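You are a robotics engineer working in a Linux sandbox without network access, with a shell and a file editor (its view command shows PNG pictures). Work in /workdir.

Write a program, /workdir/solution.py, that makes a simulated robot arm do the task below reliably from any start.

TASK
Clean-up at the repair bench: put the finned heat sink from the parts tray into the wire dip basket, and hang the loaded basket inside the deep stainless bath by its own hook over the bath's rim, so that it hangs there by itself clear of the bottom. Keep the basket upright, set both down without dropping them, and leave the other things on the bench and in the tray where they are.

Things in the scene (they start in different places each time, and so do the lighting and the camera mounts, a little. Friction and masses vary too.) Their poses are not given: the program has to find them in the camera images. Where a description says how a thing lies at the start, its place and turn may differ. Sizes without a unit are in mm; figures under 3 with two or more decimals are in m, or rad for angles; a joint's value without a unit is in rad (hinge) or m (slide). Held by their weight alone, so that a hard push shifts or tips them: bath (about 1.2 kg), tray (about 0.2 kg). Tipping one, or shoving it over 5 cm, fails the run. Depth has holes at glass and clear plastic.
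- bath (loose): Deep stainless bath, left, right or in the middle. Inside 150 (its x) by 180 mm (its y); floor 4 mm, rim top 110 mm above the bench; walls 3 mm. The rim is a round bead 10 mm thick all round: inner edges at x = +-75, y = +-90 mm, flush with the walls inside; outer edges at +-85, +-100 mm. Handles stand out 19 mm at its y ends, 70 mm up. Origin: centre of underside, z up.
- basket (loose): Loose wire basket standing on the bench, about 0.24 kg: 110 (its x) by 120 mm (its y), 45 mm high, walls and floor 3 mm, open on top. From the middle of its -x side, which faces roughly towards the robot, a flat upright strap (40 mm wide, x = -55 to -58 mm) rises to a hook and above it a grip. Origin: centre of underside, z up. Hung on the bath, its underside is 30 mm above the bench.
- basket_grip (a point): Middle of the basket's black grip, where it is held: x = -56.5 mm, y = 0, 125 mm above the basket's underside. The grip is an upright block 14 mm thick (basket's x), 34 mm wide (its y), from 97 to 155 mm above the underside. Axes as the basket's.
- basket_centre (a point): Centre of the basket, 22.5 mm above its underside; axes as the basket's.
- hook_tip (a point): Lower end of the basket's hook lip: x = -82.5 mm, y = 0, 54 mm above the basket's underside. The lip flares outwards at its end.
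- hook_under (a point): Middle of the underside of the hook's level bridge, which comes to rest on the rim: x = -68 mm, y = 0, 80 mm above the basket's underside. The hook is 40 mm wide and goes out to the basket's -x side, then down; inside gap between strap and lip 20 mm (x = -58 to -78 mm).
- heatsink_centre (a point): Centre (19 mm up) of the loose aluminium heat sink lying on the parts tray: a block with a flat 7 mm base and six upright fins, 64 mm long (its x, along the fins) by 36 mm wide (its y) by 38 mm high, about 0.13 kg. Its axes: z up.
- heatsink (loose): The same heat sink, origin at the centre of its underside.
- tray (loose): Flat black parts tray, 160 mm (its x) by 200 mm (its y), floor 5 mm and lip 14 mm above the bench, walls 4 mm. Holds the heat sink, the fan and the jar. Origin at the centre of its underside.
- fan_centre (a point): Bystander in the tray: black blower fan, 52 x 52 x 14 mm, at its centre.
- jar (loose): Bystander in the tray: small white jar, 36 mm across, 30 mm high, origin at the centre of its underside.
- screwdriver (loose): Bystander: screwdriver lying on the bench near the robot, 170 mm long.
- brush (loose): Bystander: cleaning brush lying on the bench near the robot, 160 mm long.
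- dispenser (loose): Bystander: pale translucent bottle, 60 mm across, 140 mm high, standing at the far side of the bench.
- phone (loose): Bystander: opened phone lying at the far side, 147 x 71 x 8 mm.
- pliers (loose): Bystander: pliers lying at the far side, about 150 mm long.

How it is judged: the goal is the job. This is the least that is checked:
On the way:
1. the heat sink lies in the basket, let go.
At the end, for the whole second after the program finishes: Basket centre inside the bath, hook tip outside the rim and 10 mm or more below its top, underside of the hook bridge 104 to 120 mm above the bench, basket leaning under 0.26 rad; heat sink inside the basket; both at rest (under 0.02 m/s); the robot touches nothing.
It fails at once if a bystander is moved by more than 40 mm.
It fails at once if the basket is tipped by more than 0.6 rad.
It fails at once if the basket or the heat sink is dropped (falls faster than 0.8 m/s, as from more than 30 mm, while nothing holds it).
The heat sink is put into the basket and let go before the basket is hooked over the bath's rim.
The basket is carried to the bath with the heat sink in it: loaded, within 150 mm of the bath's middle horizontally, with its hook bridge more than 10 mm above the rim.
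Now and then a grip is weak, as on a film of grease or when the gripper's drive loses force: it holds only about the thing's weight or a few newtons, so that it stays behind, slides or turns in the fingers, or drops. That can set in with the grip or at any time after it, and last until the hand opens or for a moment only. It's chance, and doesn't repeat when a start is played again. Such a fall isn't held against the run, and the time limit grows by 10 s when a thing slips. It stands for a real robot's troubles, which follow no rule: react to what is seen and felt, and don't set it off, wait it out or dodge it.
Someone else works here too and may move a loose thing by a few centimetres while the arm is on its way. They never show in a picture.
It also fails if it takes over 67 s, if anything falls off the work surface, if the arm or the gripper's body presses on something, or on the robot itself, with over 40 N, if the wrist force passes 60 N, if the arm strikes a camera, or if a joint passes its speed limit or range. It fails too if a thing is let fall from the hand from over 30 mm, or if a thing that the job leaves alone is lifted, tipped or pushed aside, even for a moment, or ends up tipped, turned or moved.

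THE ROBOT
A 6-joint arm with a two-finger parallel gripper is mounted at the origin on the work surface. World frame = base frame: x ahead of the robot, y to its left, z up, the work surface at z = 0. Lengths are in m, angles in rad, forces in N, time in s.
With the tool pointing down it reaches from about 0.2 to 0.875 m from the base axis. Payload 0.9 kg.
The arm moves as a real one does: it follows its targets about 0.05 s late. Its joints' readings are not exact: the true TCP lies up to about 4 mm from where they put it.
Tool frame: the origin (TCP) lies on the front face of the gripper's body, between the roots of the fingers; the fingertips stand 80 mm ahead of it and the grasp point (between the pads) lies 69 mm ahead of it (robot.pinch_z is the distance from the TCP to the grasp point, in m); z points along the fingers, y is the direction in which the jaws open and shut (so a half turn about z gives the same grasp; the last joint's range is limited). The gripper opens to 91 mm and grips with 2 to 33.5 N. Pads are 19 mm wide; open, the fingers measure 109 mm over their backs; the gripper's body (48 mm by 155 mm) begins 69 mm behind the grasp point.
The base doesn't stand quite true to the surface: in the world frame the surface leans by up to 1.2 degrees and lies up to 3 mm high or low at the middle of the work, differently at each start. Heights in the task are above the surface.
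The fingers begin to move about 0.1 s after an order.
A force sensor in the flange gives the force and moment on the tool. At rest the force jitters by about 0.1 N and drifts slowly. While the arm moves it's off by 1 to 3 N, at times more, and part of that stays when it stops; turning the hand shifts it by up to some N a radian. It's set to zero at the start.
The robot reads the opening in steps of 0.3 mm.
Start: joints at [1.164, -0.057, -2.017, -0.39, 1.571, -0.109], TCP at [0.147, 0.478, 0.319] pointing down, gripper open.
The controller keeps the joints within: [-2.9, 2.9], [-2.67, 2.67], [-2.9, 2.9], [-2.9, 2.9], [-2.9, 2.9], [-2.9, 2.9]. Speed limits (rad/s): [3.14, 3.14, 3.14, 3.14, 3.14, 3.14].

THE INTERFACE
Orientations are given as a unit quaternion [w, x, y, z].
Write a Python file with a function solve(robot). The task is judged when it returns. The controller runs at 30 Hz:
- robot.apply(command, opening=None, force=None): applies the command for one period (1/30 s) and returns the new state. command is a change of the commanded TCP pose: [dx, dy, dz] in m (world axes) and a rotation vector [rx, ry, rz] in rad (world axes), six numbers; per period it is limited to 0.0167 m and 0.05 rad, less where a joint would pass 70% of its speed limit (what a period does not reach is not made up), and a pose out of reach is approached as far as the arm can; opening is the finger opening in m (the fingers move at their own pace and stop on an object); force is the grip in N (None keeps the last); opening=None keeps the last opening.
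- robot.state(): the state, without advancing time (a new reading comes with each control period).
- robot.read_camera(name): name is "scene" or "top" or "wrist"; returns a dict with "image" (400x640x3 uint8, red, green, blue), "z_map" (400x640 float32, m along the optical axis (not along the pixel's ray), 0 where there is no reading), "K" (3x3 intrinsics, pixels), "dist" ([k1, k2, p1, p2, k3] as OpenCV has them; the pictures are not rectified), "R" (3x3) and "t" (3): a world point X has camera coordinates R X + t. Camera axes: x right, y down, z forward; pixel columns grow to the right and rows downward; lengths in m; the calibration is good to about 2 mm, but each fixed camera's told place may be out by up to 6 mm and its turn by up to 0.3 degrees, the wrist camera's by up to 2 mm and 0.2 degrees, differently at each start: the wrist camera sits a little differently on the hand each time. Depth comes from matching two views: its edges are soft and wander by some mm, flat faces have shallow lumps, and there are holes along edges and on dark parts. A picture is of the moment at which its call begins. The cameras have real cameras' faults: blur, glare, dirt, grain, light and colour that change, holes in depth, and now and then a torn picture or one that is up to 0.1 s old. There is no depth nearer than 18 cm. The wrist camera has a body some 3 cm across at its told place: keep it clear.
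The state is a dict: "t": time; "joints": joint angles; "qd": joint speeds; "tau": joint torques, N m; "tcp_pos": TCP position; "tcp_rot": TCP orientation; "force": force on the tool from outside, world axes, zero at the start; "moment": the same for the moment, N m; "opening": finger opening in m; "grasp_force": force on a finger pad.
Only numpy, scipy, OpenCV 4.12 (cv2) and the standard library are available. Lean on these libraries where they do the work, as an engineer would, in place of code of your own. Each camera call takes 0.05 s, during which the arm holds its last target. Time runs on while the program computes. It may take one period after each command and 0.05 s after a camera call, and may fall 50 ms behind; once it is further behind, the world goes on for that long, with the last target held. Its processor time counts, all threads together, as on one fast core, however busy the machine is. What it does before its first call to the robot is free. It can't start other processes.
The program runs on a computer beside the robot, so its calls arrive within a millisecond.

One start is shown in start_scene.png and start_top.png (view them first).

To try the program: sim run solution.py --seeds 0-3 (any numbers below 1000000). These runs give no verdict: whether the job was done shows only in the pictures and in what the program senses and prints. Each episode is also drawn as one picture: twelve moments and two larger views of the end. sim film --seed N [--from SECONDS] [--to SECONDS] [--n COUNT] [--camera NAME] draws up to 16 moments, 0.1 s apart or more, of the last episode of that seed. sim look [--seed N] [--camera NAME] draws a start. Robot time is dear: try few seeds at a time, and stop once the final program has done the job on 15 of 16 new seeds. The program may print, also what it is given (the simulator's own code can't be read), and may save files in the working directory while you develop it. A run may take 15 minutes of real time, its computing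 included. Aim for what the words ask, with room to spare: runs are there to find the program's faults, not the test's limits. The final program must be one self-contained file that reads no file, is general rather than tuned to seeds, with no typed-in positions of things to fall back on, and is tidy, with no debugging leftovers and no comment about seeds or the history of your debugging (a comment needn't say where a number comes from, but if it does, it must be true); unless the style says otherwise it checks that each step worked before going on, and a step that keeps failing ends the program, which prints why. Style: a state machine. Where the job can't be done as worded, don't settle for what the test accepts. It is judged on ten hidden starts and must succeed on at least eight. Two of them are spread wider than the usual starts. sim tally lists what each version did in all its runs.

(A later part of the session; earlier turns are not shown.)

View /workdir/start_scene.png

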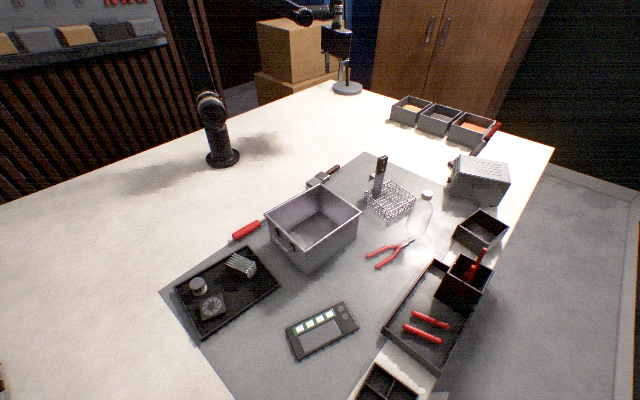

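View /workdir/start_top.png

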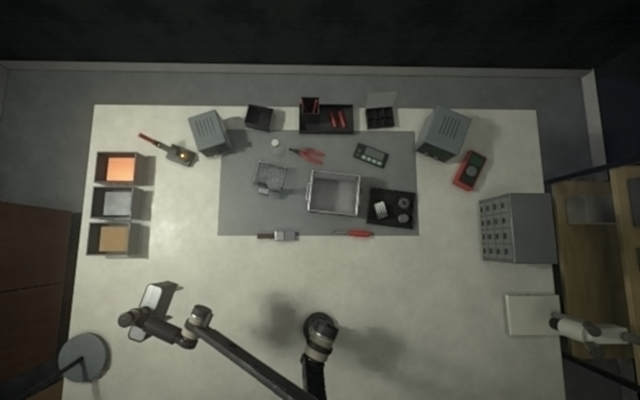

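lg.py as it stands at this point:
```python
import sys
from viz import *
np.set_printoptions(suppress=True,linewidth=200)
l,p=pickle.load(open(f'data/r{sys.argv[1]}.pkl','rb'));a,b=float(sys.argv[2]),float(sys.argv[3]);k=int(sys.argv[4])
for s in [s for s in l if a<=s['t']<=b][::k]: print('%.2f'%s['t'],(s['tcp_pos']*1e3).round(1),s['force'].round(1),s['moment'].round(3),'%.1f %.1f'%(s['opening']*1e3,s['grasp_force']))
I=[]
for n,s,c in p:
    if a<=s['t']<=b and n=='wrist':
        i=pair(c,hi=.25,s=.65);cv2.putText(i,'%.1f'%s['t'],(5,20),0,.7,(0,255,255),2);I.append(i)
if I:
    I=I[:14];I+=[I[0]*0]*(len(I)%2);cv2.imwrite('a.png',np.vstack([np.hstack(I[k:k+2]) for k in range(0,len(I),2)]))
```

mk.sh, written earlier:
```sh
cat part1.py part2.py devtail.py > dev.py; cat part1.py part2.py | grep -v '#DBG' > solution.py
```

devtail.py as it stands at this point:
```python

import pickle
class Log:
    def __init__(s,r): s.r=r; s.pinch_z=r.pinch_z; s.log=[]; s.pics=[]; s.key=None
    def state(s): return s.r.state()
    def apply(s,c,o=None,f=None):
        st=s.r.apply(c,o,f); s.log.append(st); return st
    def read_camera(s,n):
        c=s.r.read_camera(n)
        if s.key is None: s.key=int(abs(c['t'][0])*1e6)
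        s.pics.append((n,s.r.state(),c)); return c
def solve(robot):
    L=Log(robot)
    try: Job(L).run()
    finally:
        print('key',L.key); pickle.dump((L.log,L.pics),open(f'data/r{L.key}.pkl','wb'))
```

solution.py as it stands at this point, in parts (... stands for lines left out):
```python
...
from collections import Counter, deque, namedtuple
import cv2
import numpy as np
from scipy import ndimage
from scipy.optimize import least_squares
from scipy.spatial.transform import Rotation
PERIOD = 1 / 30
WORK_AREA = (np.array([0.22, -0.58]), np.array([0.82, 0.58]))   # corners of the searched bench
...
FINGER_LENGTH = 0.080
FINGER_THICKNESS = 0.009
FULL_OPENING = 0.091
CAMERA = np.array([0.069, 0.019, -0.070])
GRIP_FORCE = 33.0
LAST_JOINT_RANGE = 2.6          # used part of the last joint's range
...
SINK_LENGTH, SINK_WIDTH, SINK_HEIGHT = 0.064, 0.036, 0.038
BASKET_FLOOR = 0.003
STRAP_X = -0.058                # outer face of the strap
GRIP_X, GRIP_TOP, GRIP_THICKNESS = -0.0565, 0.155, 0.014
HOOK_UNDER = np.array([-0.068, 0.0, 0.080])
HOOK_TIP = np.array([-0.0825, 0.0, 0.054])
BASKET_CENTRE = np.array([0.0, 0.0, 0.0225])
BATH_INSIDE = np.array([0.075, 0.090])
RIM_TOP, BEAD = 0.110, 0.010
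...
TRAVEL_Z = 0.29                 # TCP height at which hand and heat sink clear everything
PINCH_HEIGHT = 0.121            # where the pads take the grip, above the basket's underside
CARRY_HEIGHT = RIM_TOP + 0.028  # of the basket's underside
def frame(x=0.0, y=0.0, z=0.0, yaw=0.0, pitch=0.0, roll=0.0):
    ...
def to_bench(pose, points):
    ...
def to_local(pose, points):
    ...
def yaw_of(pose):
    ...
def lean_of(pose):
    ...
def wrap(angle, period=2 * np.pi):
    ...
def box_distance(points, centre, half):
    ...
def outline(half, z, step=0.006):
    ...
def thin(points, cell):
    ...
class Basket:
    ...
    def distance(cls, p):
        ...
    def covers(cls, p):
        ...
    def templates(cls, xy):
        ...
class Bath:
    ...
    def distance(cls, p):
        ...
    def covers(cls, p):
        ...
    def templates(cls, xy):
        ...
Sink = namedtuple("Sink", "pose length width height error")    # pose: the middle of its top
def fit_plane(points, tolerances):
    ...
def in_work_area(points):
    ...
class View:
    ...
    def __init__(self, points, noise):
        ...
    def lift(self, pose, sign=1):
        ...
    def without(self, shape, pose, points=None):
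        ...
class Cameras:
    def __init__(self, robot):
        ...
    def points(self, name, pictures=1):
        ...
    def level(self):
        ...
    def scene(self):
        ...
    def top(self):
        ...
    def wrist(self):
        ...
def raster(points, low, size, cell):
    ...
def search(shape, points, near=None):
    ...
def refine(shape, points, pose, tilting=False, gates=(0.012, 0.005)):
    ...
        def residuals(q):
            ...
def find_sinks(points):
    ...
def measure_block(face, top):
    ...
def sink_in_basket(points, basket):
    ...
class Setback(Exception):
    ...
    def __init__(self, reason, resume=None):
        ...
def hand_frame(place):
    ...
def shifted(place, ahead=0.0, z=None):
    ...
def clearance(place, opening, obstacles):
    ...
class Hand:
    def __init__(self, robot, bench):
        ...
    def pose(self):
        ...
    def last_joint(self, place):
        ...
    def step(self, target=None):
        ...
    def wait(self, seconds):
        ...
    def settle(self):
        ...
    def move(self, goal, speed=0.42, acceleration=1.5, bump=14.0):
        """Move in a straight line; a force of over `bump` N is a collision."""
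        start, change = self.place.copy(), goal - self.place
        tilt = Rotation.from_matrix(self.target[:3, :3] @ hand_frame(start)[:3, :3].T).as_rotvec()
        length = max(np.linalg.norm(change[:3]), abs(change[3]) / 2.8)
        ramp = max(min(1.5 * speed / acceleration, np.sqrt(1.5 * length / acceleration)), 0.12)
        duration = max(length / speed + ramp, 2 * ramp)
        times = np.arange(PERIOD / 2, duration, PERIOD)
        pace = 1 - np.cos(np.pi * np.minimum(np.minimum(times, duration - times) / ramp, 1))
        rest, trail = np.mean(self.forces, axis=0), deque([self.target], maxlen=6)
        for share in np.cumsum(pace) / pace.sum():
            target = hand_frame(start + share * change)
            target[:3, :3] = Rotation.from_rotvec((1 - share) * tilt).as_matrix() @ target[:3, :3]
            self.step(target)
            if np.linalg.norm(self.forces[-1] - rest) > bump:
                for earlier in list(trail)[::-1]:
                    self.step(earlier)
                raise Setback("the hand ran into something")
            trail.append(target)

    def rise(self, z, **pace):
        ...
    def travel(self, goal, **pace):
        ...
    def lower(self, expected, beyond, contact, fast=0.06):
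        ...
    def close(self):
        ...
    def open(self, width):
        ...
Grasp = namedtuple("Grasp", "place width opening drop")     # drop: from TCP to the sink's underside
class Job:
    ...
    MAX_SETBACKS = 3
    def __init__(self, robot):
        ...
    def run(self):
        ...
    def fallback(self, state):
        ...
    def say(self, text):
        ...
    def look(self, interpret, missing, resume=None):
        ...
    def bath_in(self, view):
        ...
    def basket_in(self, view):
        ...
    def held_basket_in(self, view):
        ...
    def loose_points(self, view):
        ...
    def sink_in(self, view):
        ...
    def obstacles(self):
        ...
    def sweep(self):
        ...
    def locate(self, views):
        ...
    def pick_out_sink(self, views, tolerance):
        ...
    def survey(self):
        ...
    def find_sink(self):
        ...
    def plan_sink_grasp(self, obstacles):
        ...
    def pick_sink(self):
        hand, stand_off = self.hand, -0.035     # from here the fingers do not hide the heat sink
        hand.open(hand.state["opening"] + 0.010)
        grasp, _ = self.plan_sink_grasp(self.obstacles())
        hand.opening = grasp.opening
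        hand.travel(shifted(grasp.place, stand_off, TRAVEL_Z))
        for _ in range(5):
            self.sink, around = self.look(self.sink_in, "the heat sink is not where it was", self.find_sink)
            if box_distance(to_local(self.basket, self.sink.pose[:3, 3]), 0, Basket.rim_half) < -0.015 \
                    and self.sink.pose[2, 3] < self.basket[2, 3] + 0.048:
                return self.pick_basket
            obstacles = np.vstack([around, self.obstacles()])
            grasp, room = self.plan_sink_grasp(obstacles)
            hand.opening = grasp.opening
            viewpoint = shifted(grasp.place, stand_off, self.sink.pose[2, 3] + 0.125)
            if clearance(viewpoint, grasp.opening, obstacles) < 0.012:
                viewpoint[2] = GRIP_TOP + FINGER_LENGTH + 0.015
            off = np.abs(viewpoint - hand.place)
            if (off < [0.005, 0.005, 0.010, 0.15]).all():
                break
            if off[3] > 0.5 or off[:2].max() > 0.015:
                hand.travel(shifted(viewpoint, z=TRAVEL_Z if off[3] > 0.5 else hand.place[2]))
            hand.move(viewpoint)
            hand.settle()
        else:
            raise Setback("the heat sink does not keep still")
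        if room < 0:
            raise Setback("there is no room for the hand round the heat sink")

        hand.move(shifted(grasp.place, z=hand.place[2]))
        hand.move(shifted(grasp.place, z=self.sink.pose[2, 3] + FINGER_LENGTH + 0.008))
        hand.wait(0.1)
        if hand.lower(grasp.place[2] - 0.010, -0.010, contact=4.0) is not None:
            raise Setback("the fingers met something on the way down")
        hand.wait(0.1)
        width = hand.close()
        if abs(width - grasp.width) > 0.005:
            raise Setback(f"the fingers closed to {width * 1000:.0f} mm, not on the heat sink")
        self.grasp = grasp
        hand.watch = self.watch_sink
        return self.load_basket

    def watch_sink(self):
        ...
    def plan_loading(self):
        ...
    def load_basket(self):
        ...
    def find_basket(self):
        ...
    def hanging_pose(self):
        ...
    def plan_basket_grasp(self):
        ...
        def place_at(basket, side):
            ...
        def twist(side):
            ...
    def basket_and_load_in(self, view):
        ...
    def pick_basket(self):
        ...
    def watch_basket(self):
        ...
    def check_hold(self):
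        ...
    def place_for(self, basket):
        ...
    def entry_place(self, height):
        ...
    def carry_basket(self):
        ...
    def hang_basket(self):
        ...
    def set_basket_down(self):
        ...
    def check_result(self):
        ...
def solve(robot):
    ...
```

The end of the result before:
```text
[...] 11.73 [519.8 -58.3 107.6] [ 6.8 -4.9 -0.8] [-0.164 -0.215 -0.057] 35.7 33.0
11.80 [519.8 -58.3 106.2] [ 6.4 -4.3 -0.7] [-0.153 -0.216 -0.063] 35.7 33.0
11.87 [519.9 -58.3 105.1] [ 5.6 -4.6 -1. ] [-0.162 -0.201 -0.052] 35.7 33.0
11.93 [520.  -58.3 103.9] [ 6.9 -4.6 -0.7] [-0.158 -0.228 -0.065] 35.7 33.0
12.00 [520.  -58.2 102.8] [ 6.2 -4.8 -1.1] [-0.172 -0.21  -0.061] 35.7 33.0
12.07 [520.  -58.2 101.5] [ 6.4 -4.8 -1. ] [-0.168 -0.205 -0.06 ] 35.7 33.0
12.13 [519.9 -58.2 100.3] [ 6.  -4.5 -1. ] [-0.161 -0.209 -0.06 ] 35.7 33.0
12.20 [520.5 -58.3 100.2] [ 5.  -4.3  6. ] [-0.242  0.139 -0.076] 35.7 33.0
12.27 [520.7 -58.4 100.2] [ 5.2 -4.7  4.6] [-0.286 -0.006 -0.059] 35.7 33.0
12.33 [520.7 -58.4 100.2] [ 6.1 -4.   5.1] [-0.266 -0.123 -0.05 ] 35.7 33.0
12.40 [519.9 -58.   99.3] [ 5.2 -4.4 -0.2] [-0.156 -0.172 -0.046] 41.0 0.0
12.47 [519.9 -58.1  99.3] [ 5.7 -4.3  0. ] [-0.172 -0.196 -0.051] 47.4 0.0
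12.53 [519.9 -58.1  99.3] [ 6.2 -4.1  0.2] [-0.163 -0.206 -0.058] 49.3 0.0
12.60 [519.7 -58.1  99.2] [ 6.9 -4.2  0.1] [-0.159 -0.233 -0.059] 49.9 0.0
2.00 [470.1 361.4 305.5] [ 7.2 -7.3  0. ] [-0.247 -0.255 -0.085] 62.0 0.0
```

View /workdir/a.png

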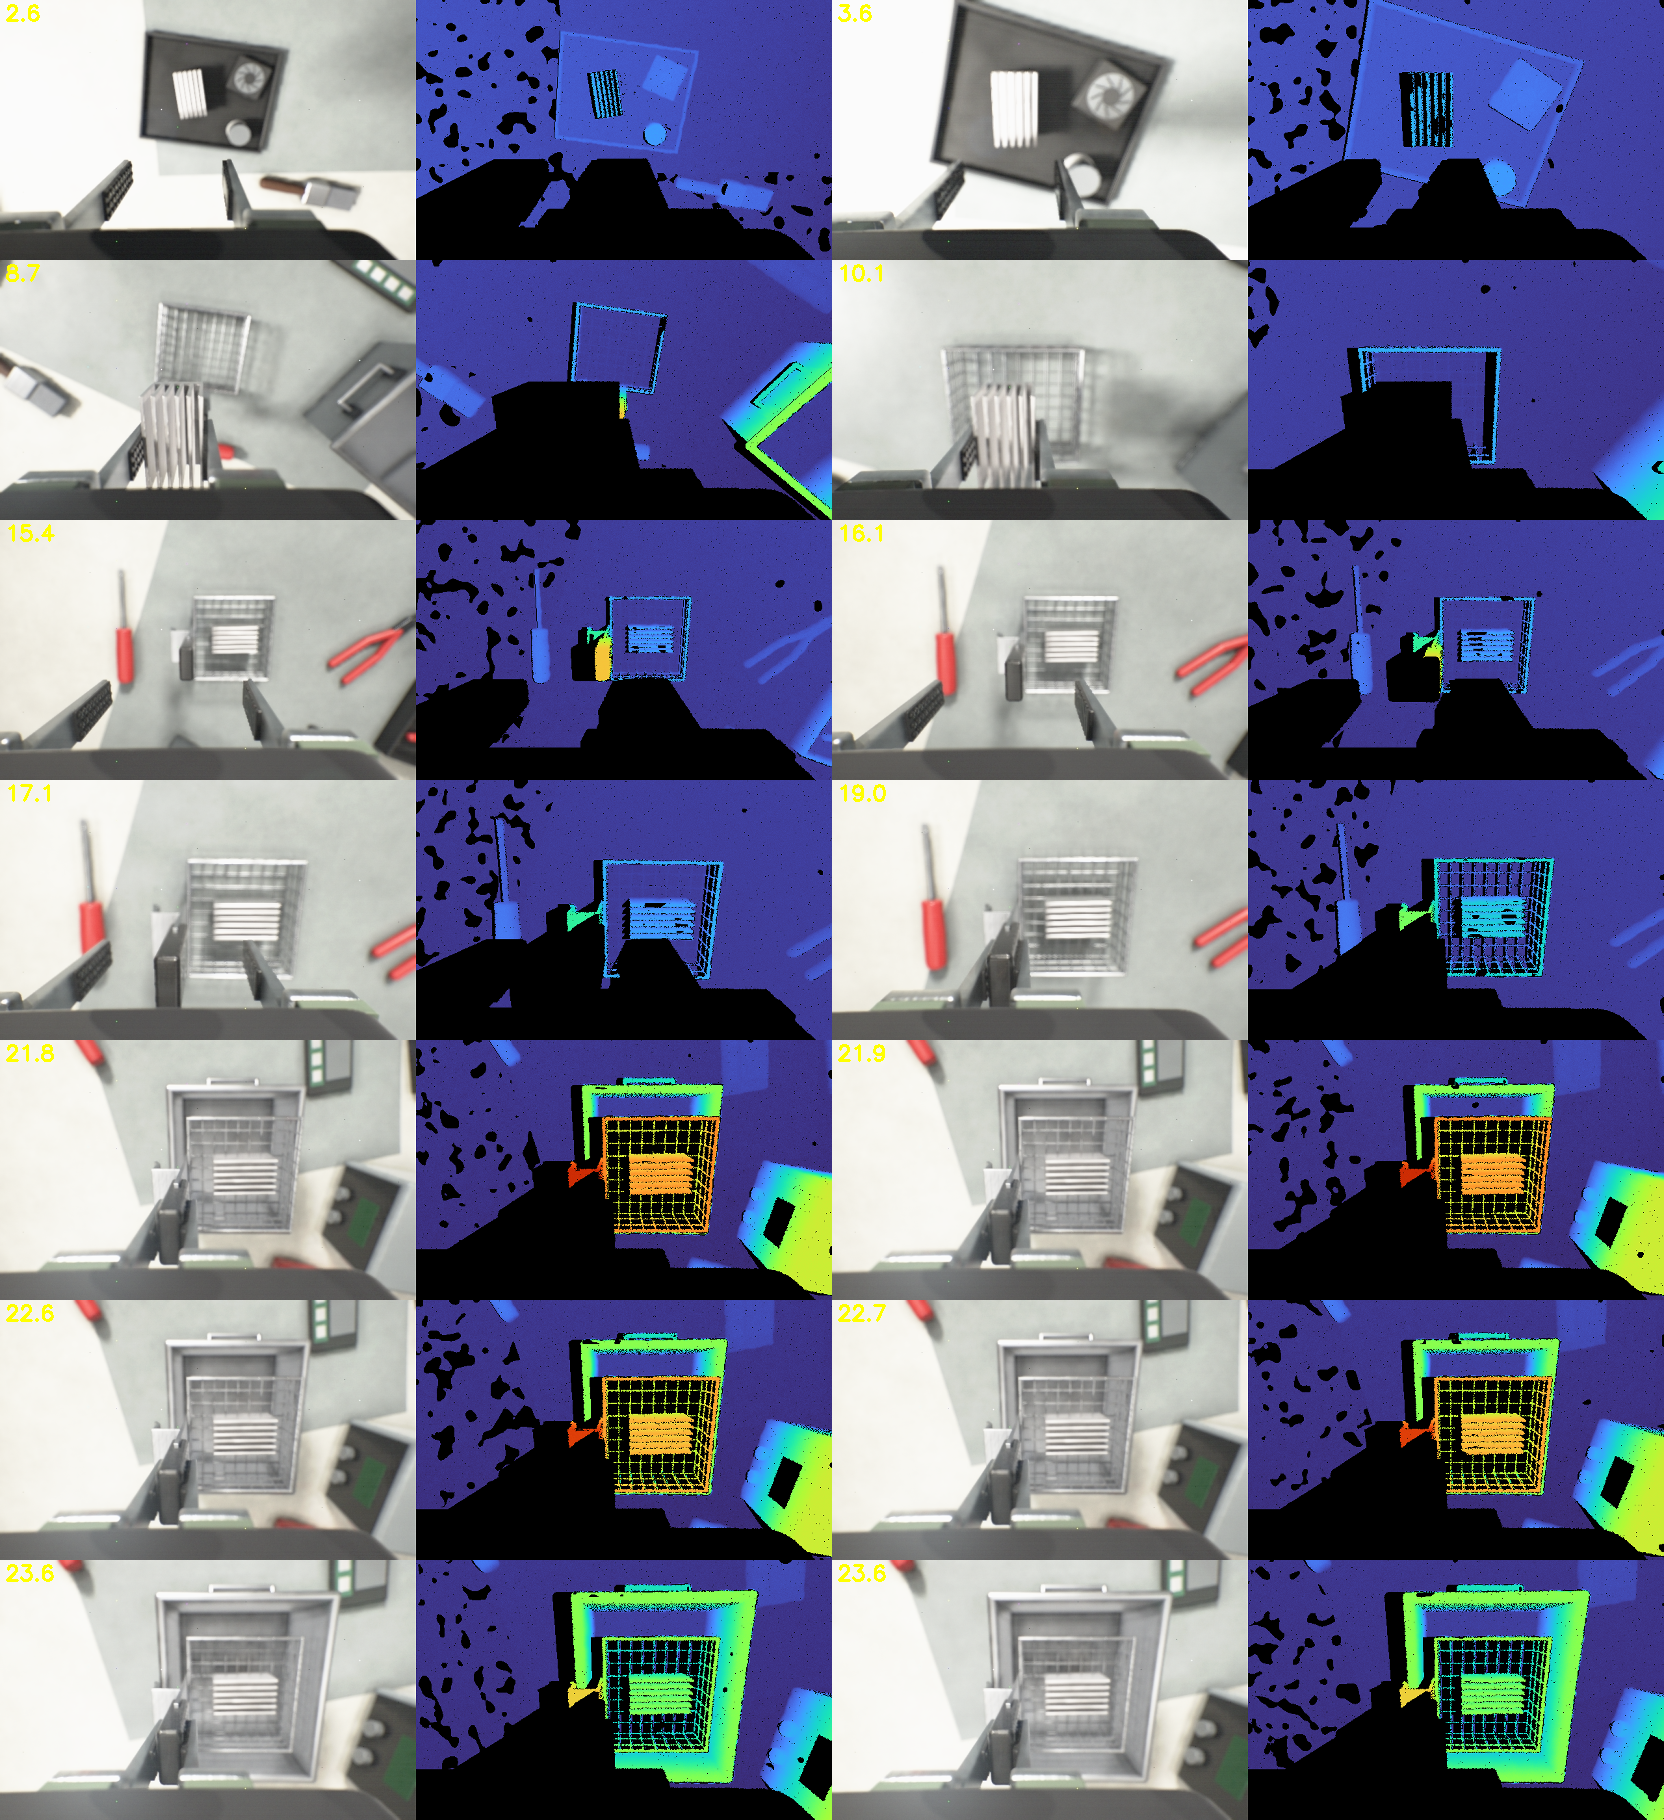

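```bash
cd /workdir; python3 lg.py 394216 20.3 20.7 1; python3 - <<'E'
s=open('part2.py').read()
s=s.replace('''        rest, trail = np.mean(self.forces, axis=0), deque([self.target], maxlen=6)
''','''        rest, trail = np.mean(self.forces, axis=0), deque([self.target], maxlen=6)
''').replace('''            trail.append(target)
''','''            trail.append(target)
            rest += 0.12 * (self.forces[-1] - rest)     # the reading wanders as the hand moves and turns
''').replace("bump=14.0","bump=12.0")
s=s.replace('''            obstacles = np.vstack([around''','''            self.say(f"sink {self.sink.pose[:3,3].round(4)} {yaw_of(self.sink.pose):.2f} err {self.sink.error:.4f}") #DBG
            obstacles = np.vstack([around''')
open('part2.py','w').write(s)
E
cat >> devtail.py <<'E'
_solve=solve
def solve(robot):
    L=Log(robot)
    try: Job(L).run()
    finally:
        ev=[(round(b['t'],2),round(b['grasp_force'],1)) for a,b in zip(L.log,L.log[1:]) if a['grasp_force']>31 and b['grasp_force']<31]
        print('key',L.key,'force drops',ev); pickle.dump((L.log,L.pics),open(f'data/r{L.key}.pkl','wb'))
E
sh mk.sh; sim run dev.py --seeds 1-6
```

```text
20.32 [467.2 -96.9 335.3] [-5.   1.2 -3.7] [0.051 0.367 0.014] 13.9 33.0
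20.35 [ 468.  -102.2  335.2] [-6.1  1.2 -3.9] [0.104 0.362 0.035] 13.9 33.0
20.38 [ 468.8 -108.6  335.2] [-4.8  0.9 -3.7] [0.022 0.346 0.017] 13.9 33.0
20.42 [ 469.7 -115.8  335.1] [-4.8  1.3 -3.7] [0.039 0.348 0.018] 13.9 33.0
20.45 [ 470.7 -123.9  335.2] [-6.1  2.1 -3. ] [0.038 0.342 0.003] 13.9 28.3
20.48 [ 471.8 -132.9  335.3] [-8.8  2.5  0.1] [0.158 0.67  0.015] 13.9 33.0
20.52 [ 472.7 -142.3  334.6] [-6.3  0.5 -3.8] [0.063 0.369 0.016] 13.9 33.0
20.55 [ 473.8 -152.3  334.3] [-4.8  0.3 -4.3] [0.04  0.313 0.031] 13.9 33.0
20.58 [ 474.9 -162.9  334.2] [-3.3  0.2 -3.6] [-0.041  0.319  0.007] 13.9 33.0
20.62 [ 476.2 -173.6  334.2] [-3.2  0.  -4.5] [-0.073  0.312  0.002] 13.9 33.0
20.65 [ 477.5 -184.2  334.1] [-3.5 -0.3 -4. ] [-0.044  0.275  0.001] 13.9 33.0
20.68 [ 478.7 -194.9  334. ] [-2.7  0.1 -5.2] [-0.033  0.273  0.008] 13.9 33.0
seed 1: ran (28.57 s, 0.73 s of it while the program computed)
  peaks (forces smoothed over 0.04 s; joint_speed as a share of its limit): {'wrist_N': 4.7, 'joint_speed': 0.39}
  printed:
      0.2 s  survey
      0.2 s  pick_sink
      2.1 s  sink [0.4603 0.4195 0.0447] 0.39 err 0.0017
      3.1 s  sink [0.4609 0.4197 0.0454] 0.39 err 0.0020
      5.1 s  load_basket
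     12.6 s  pick_basket
     18.4 s  carry_basket
     19.1 s  held [-0.0549  0.      0.1221] lean 0.008 [-0.203  0.008 -0.003]
     22.1 s  hang_basket
     22.1 s  held [-5.43e-02  1.00e-04  1.22e-01] lean 0.009 [ 0.189  0.    -0.009]
     22.7 s  held [-5.460e-02 -1.000e-04  1.221e-01] lean 0.010 [0.21  0.01  0.001]
     23.7 s  held [-0.0544  0.      0.1223] lean 0.003 [ 0.2   -0.001 -0.003]
     25.7 s  touch 0.22429765310733063 0.22491175857731102
     26.2 s  check_result
     27.0 s  [-0.0154 -0.001   0.0422] [-0.0924 -0.0002  0.0854] [-7.43e-02  1.00e-04  1.09e-01] lean 0.148 True
     27.0 s  done: the loaded basket hangs on the rim
    key 408698 force drops [(12.51, 0.0), (25.88, 0.9)]
seed 2: ran (30.37 s, 0.82 s of it while the program computed)
  peaks (forces smoothed over 0.04 s; joint_speed as a share of its limit): {'wrist_N': 4.5, 'joint_speed': 0.47}; upsets: ['basket was moved 19 mm at 10.4 s']
  printed:
      0.2 s  survey
      0.2 s  pick_sink
      3.5 s  sink [ 0.6147 -0.2786  0.0432] 0.54 err 0.0034
      4.4 s  sink [ 0.6159 -0.2784  0.0431] 0.56 err 0.0026
      6.6 s  load_basket
     14.3 s  pick_basket
     20.1 s  carry_basket
     20.8 s  held [-5.630e-02  1.000e-04  1.214e-01] lean 0.008 [-0.808  0.008 -0.001]
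     23.9 s  hang_basket
     23.9 s  held [-0.0559  0.0003  0.125 ] lean 0.011 [-0.217  0.004 -0.01 ]
     24.5 s  held [-5.61e-02  1.00e-04  1.25e-01] lean 0.015 [-0.179  0.006 -0.014]
     25.5 s  held [-0.0561  0.0003  0.1251] lean 0.014 [-0.174  0.007 -0.012]
     27.5 s  touch 0.22295790307901708 0.2230936369895714
     28.0 s  check_result
     28.8 s  [-0.0151  0.      0.0417] [-0.0922 -0.0001  0.0848] [-7.410e-02 -1.000e-04  1.084e-01] lean 0.145 True
     28.8 s  done: the loaded basket hangs on the rim
    key 389087 force drops [(14.2, 0.0), (22.36, 23.6), (27.66, 0.7)]
seed 3: ran (29.01 s, 0.71 s of it while the program computed)
  peaks (forces smoothed over 0.04 s; joint_speed as a share of its limit): {'wrist_N': 5.27, 'joint_speed': 0.39}; upsets: ['basket was moved 25 mm at 8.5 s']
  printed:
      0.1 s  survey
      0.1 s  pick_sink
      2.6 s  sink [0.4617 0.4154 0.0445] -0.21 err 0.0031
      3.5 s  sink [0.4615 0.4152 0.0448] -0.21 err 0.0019
      5.7 s  load_basket
     13.3 s  pick_basket
     19.0 s  carry_basket
     19.7 s  held [-5.600e-02 -1.000e-04  1.219e-01] lean 0.008 [-0.277  0.008 -0.002]
     22.6 s  hang_basket
     22.6 s  held [-0.0561  0.0004  0.1218] lean 0.010 [ 0.026  0.01  -0.004]
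     23.1 s  held [-0.0557  0.0003  0.122 ] lean 0.008 [0.044 0.005 0.007]
     24.1 s  held [-0.056   0.      0.1218] lean 0.010 [ 0.042  0.01  -0.   ]
     26.1 s  touch 0.22089568424446948 0.22117475238303025
     26.6 s  check_result
     27.4 s  [-0.0154 -0.0012  0.0421] [-0.0924  0.0001  0.0853] [-0.0743  0.      0.1089] lean 0.147 True
     27.4 s  done: the loaded basket hangs on the rim
    key 391453 force drops [(13.14, 0.0), (26.28, 1.1)]
seed 4: ran (28.5 s, 0.67 s of it while the program computed)
  peaks (forces smoothed over 0.04 s; joint_speed as a share of its limit): {'wrist_N': 4.83, 'joint_speed': 0.38}
  printed:
      0.2 s  survey
      0.2 s  pick_sink
      3.2 s  sink [ 0.5639 -0.1751  0.0449] -1.00 err 0.0032
      4.2 s  sink [ 0.5637 -0.1751  0.0449] -0.99 err 0.0020
      6.3 s  load_basket
     13.0 s  pick_basket
     18.7 s  carry_basket
     19.4 s  held [-0.0559  0.0002  0.1217] lean 0.009 [0.077 0.009 0.002]
     22.1 s  hang_basket
     22.1 s  held [-0.0561 -0.      0.1217] lean 0.007 [-0.209  0.006 -0.001]
     22.7 s  held [-0.0561  0.      0.1215] lean 0.006 [-0.178  0.006 -0.002]
     23.6 s  held [-5.580e-02 -1.000e-04  1.219e-01] lean 0.006 [-0.176  0.006 -0.003]
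     25.7 s  touch 0.22231374701170273 0.22278839736137201
     26.1 s  check_result
     27.0 s  [-0.0158 -0.0008  0.0421] [-0.0929 -0.0007  0.0852] [-0.0748 -0.0007  0.1088] lean 0.145 True
     27.0 s  done: the loaded basket hangs on the rim
    key 387611 force drops [(12.87, 0.0), (25.82, 0.8)]
seed 5: ran (29.19 s, 0.62 s of it while the program computed)
  peaks (forces smoothed over 0.04 s; joint_speed as a share of its limit): {'wrist_N': 4.57, 'joint_speed': 0.48}
  printed:
      0.1 s  survey
      0.1 s  pick_sink
      2.4 s  sink [0.5101 0.1462 0.0434] 1.04 err 0.0031
      3.4 s  sink [0.5101 0.1466 0.0437] 1.04 err 0.0023
      5.5 s  load_basket
     12.3 s  pick_basket
     18.0 s  carry_basket
     18.8 s  held [-5.66e-02  1.00e-04  1.22e-01] lean 0.010 [-0.249  0.01   0.001]
     22.8 s  hang_basket
     22.8 s  held [-0.0565  0.0003  0.1223] lean 0.012 [-0.053  0.007  0.01 ]
     23.4 s  held [-0.0564  0.0005  0.1223] lean 0.009 [-0.09   0.004  0.008]
     24.3 s  held [-0.0569  0.0002  0.1221] lean 0.012 [-0.091  0.01   0.006]
     26.4 s  touch 0.22166568354384605 0.22179166878307727
     26.8 s  check_result
     27.7 s  [-0.0152  0.0009  0.0421] [-0.0922  0.0005  0.0853] [-0.074   0.0004  0.1089] lean 0.147 True
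     27.7 s  done: the loaded basket hangs on the rim
    key 411243 force drops [(12.17, 0.0), (26.52, 1.0)]
seed 6: ran (28.9 s, 0.67 s of it while the program computed)
  peaks (forces smoothed over 0.04 s; joint_speed as a share of its limit): {'wrist_N': 4.08, 'joint_speed': 0.49}
  printed:
      0.2 s  survey
      0.2 s  pick_sink
      3.1 s  sink [ 0.6836 -0.0469  0.0414] 0.18 err 0.0027
      4.0 s  sink [ 0.6832 -0.0471  0.0418] 0.18 err 0.0021
      6.1 s  load_basket
     12.5 s  pick_basket
     18.2 s  carry_basket
     19.0 s  held [-0.0563  0.0002  0.1217] lean 0.007 [-0.533  0.007  0.002]
     22.4 s  hang_basket
     22.4 s  held [-0.0563  0.0002  0.1218] lean 0.005 [-0.052  0.004  0.003]
     23.1 s  held [-5.590e-02  1.000e-04  1.217e-01] lean 0.003 [-0.056  0.001  0.003]
     24.0 s  held [-0.0561  0.0004  0.1218] lean 0.009 [-0.05   0.005  0.008]
     26.1 s  touch 0.21923340843350833 0.21943842378076178
     26.5 s  check_result
     27.4 s  [-0.016  -0.0008  0.0418] [-0.0929  0.      0.0853] [-7.460e-02  1.000e-04  1.089e-01] lean 0.150 True
     27.4 s  done: the loaded basket hangs on the rim
    key 407018 force drops [(12.38, 0.0), (26.2, 0.8)]
seed 1 drawn, picture: /workdir/pics/film_24_1.png
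seed 2 drawn, picture: /workdir/pics/film_24_2.png
seed 3 drawn, picture: /workdir/pics/film_24_3.png
seed 4 drawn, picture: /workdir/pics/film_24_4.png
seed 5 drawn, picture: /workdir/pics/film_24_5.png
seed 6 drawn, picture: /workdir/pics/film_24_6.png
6 run
```

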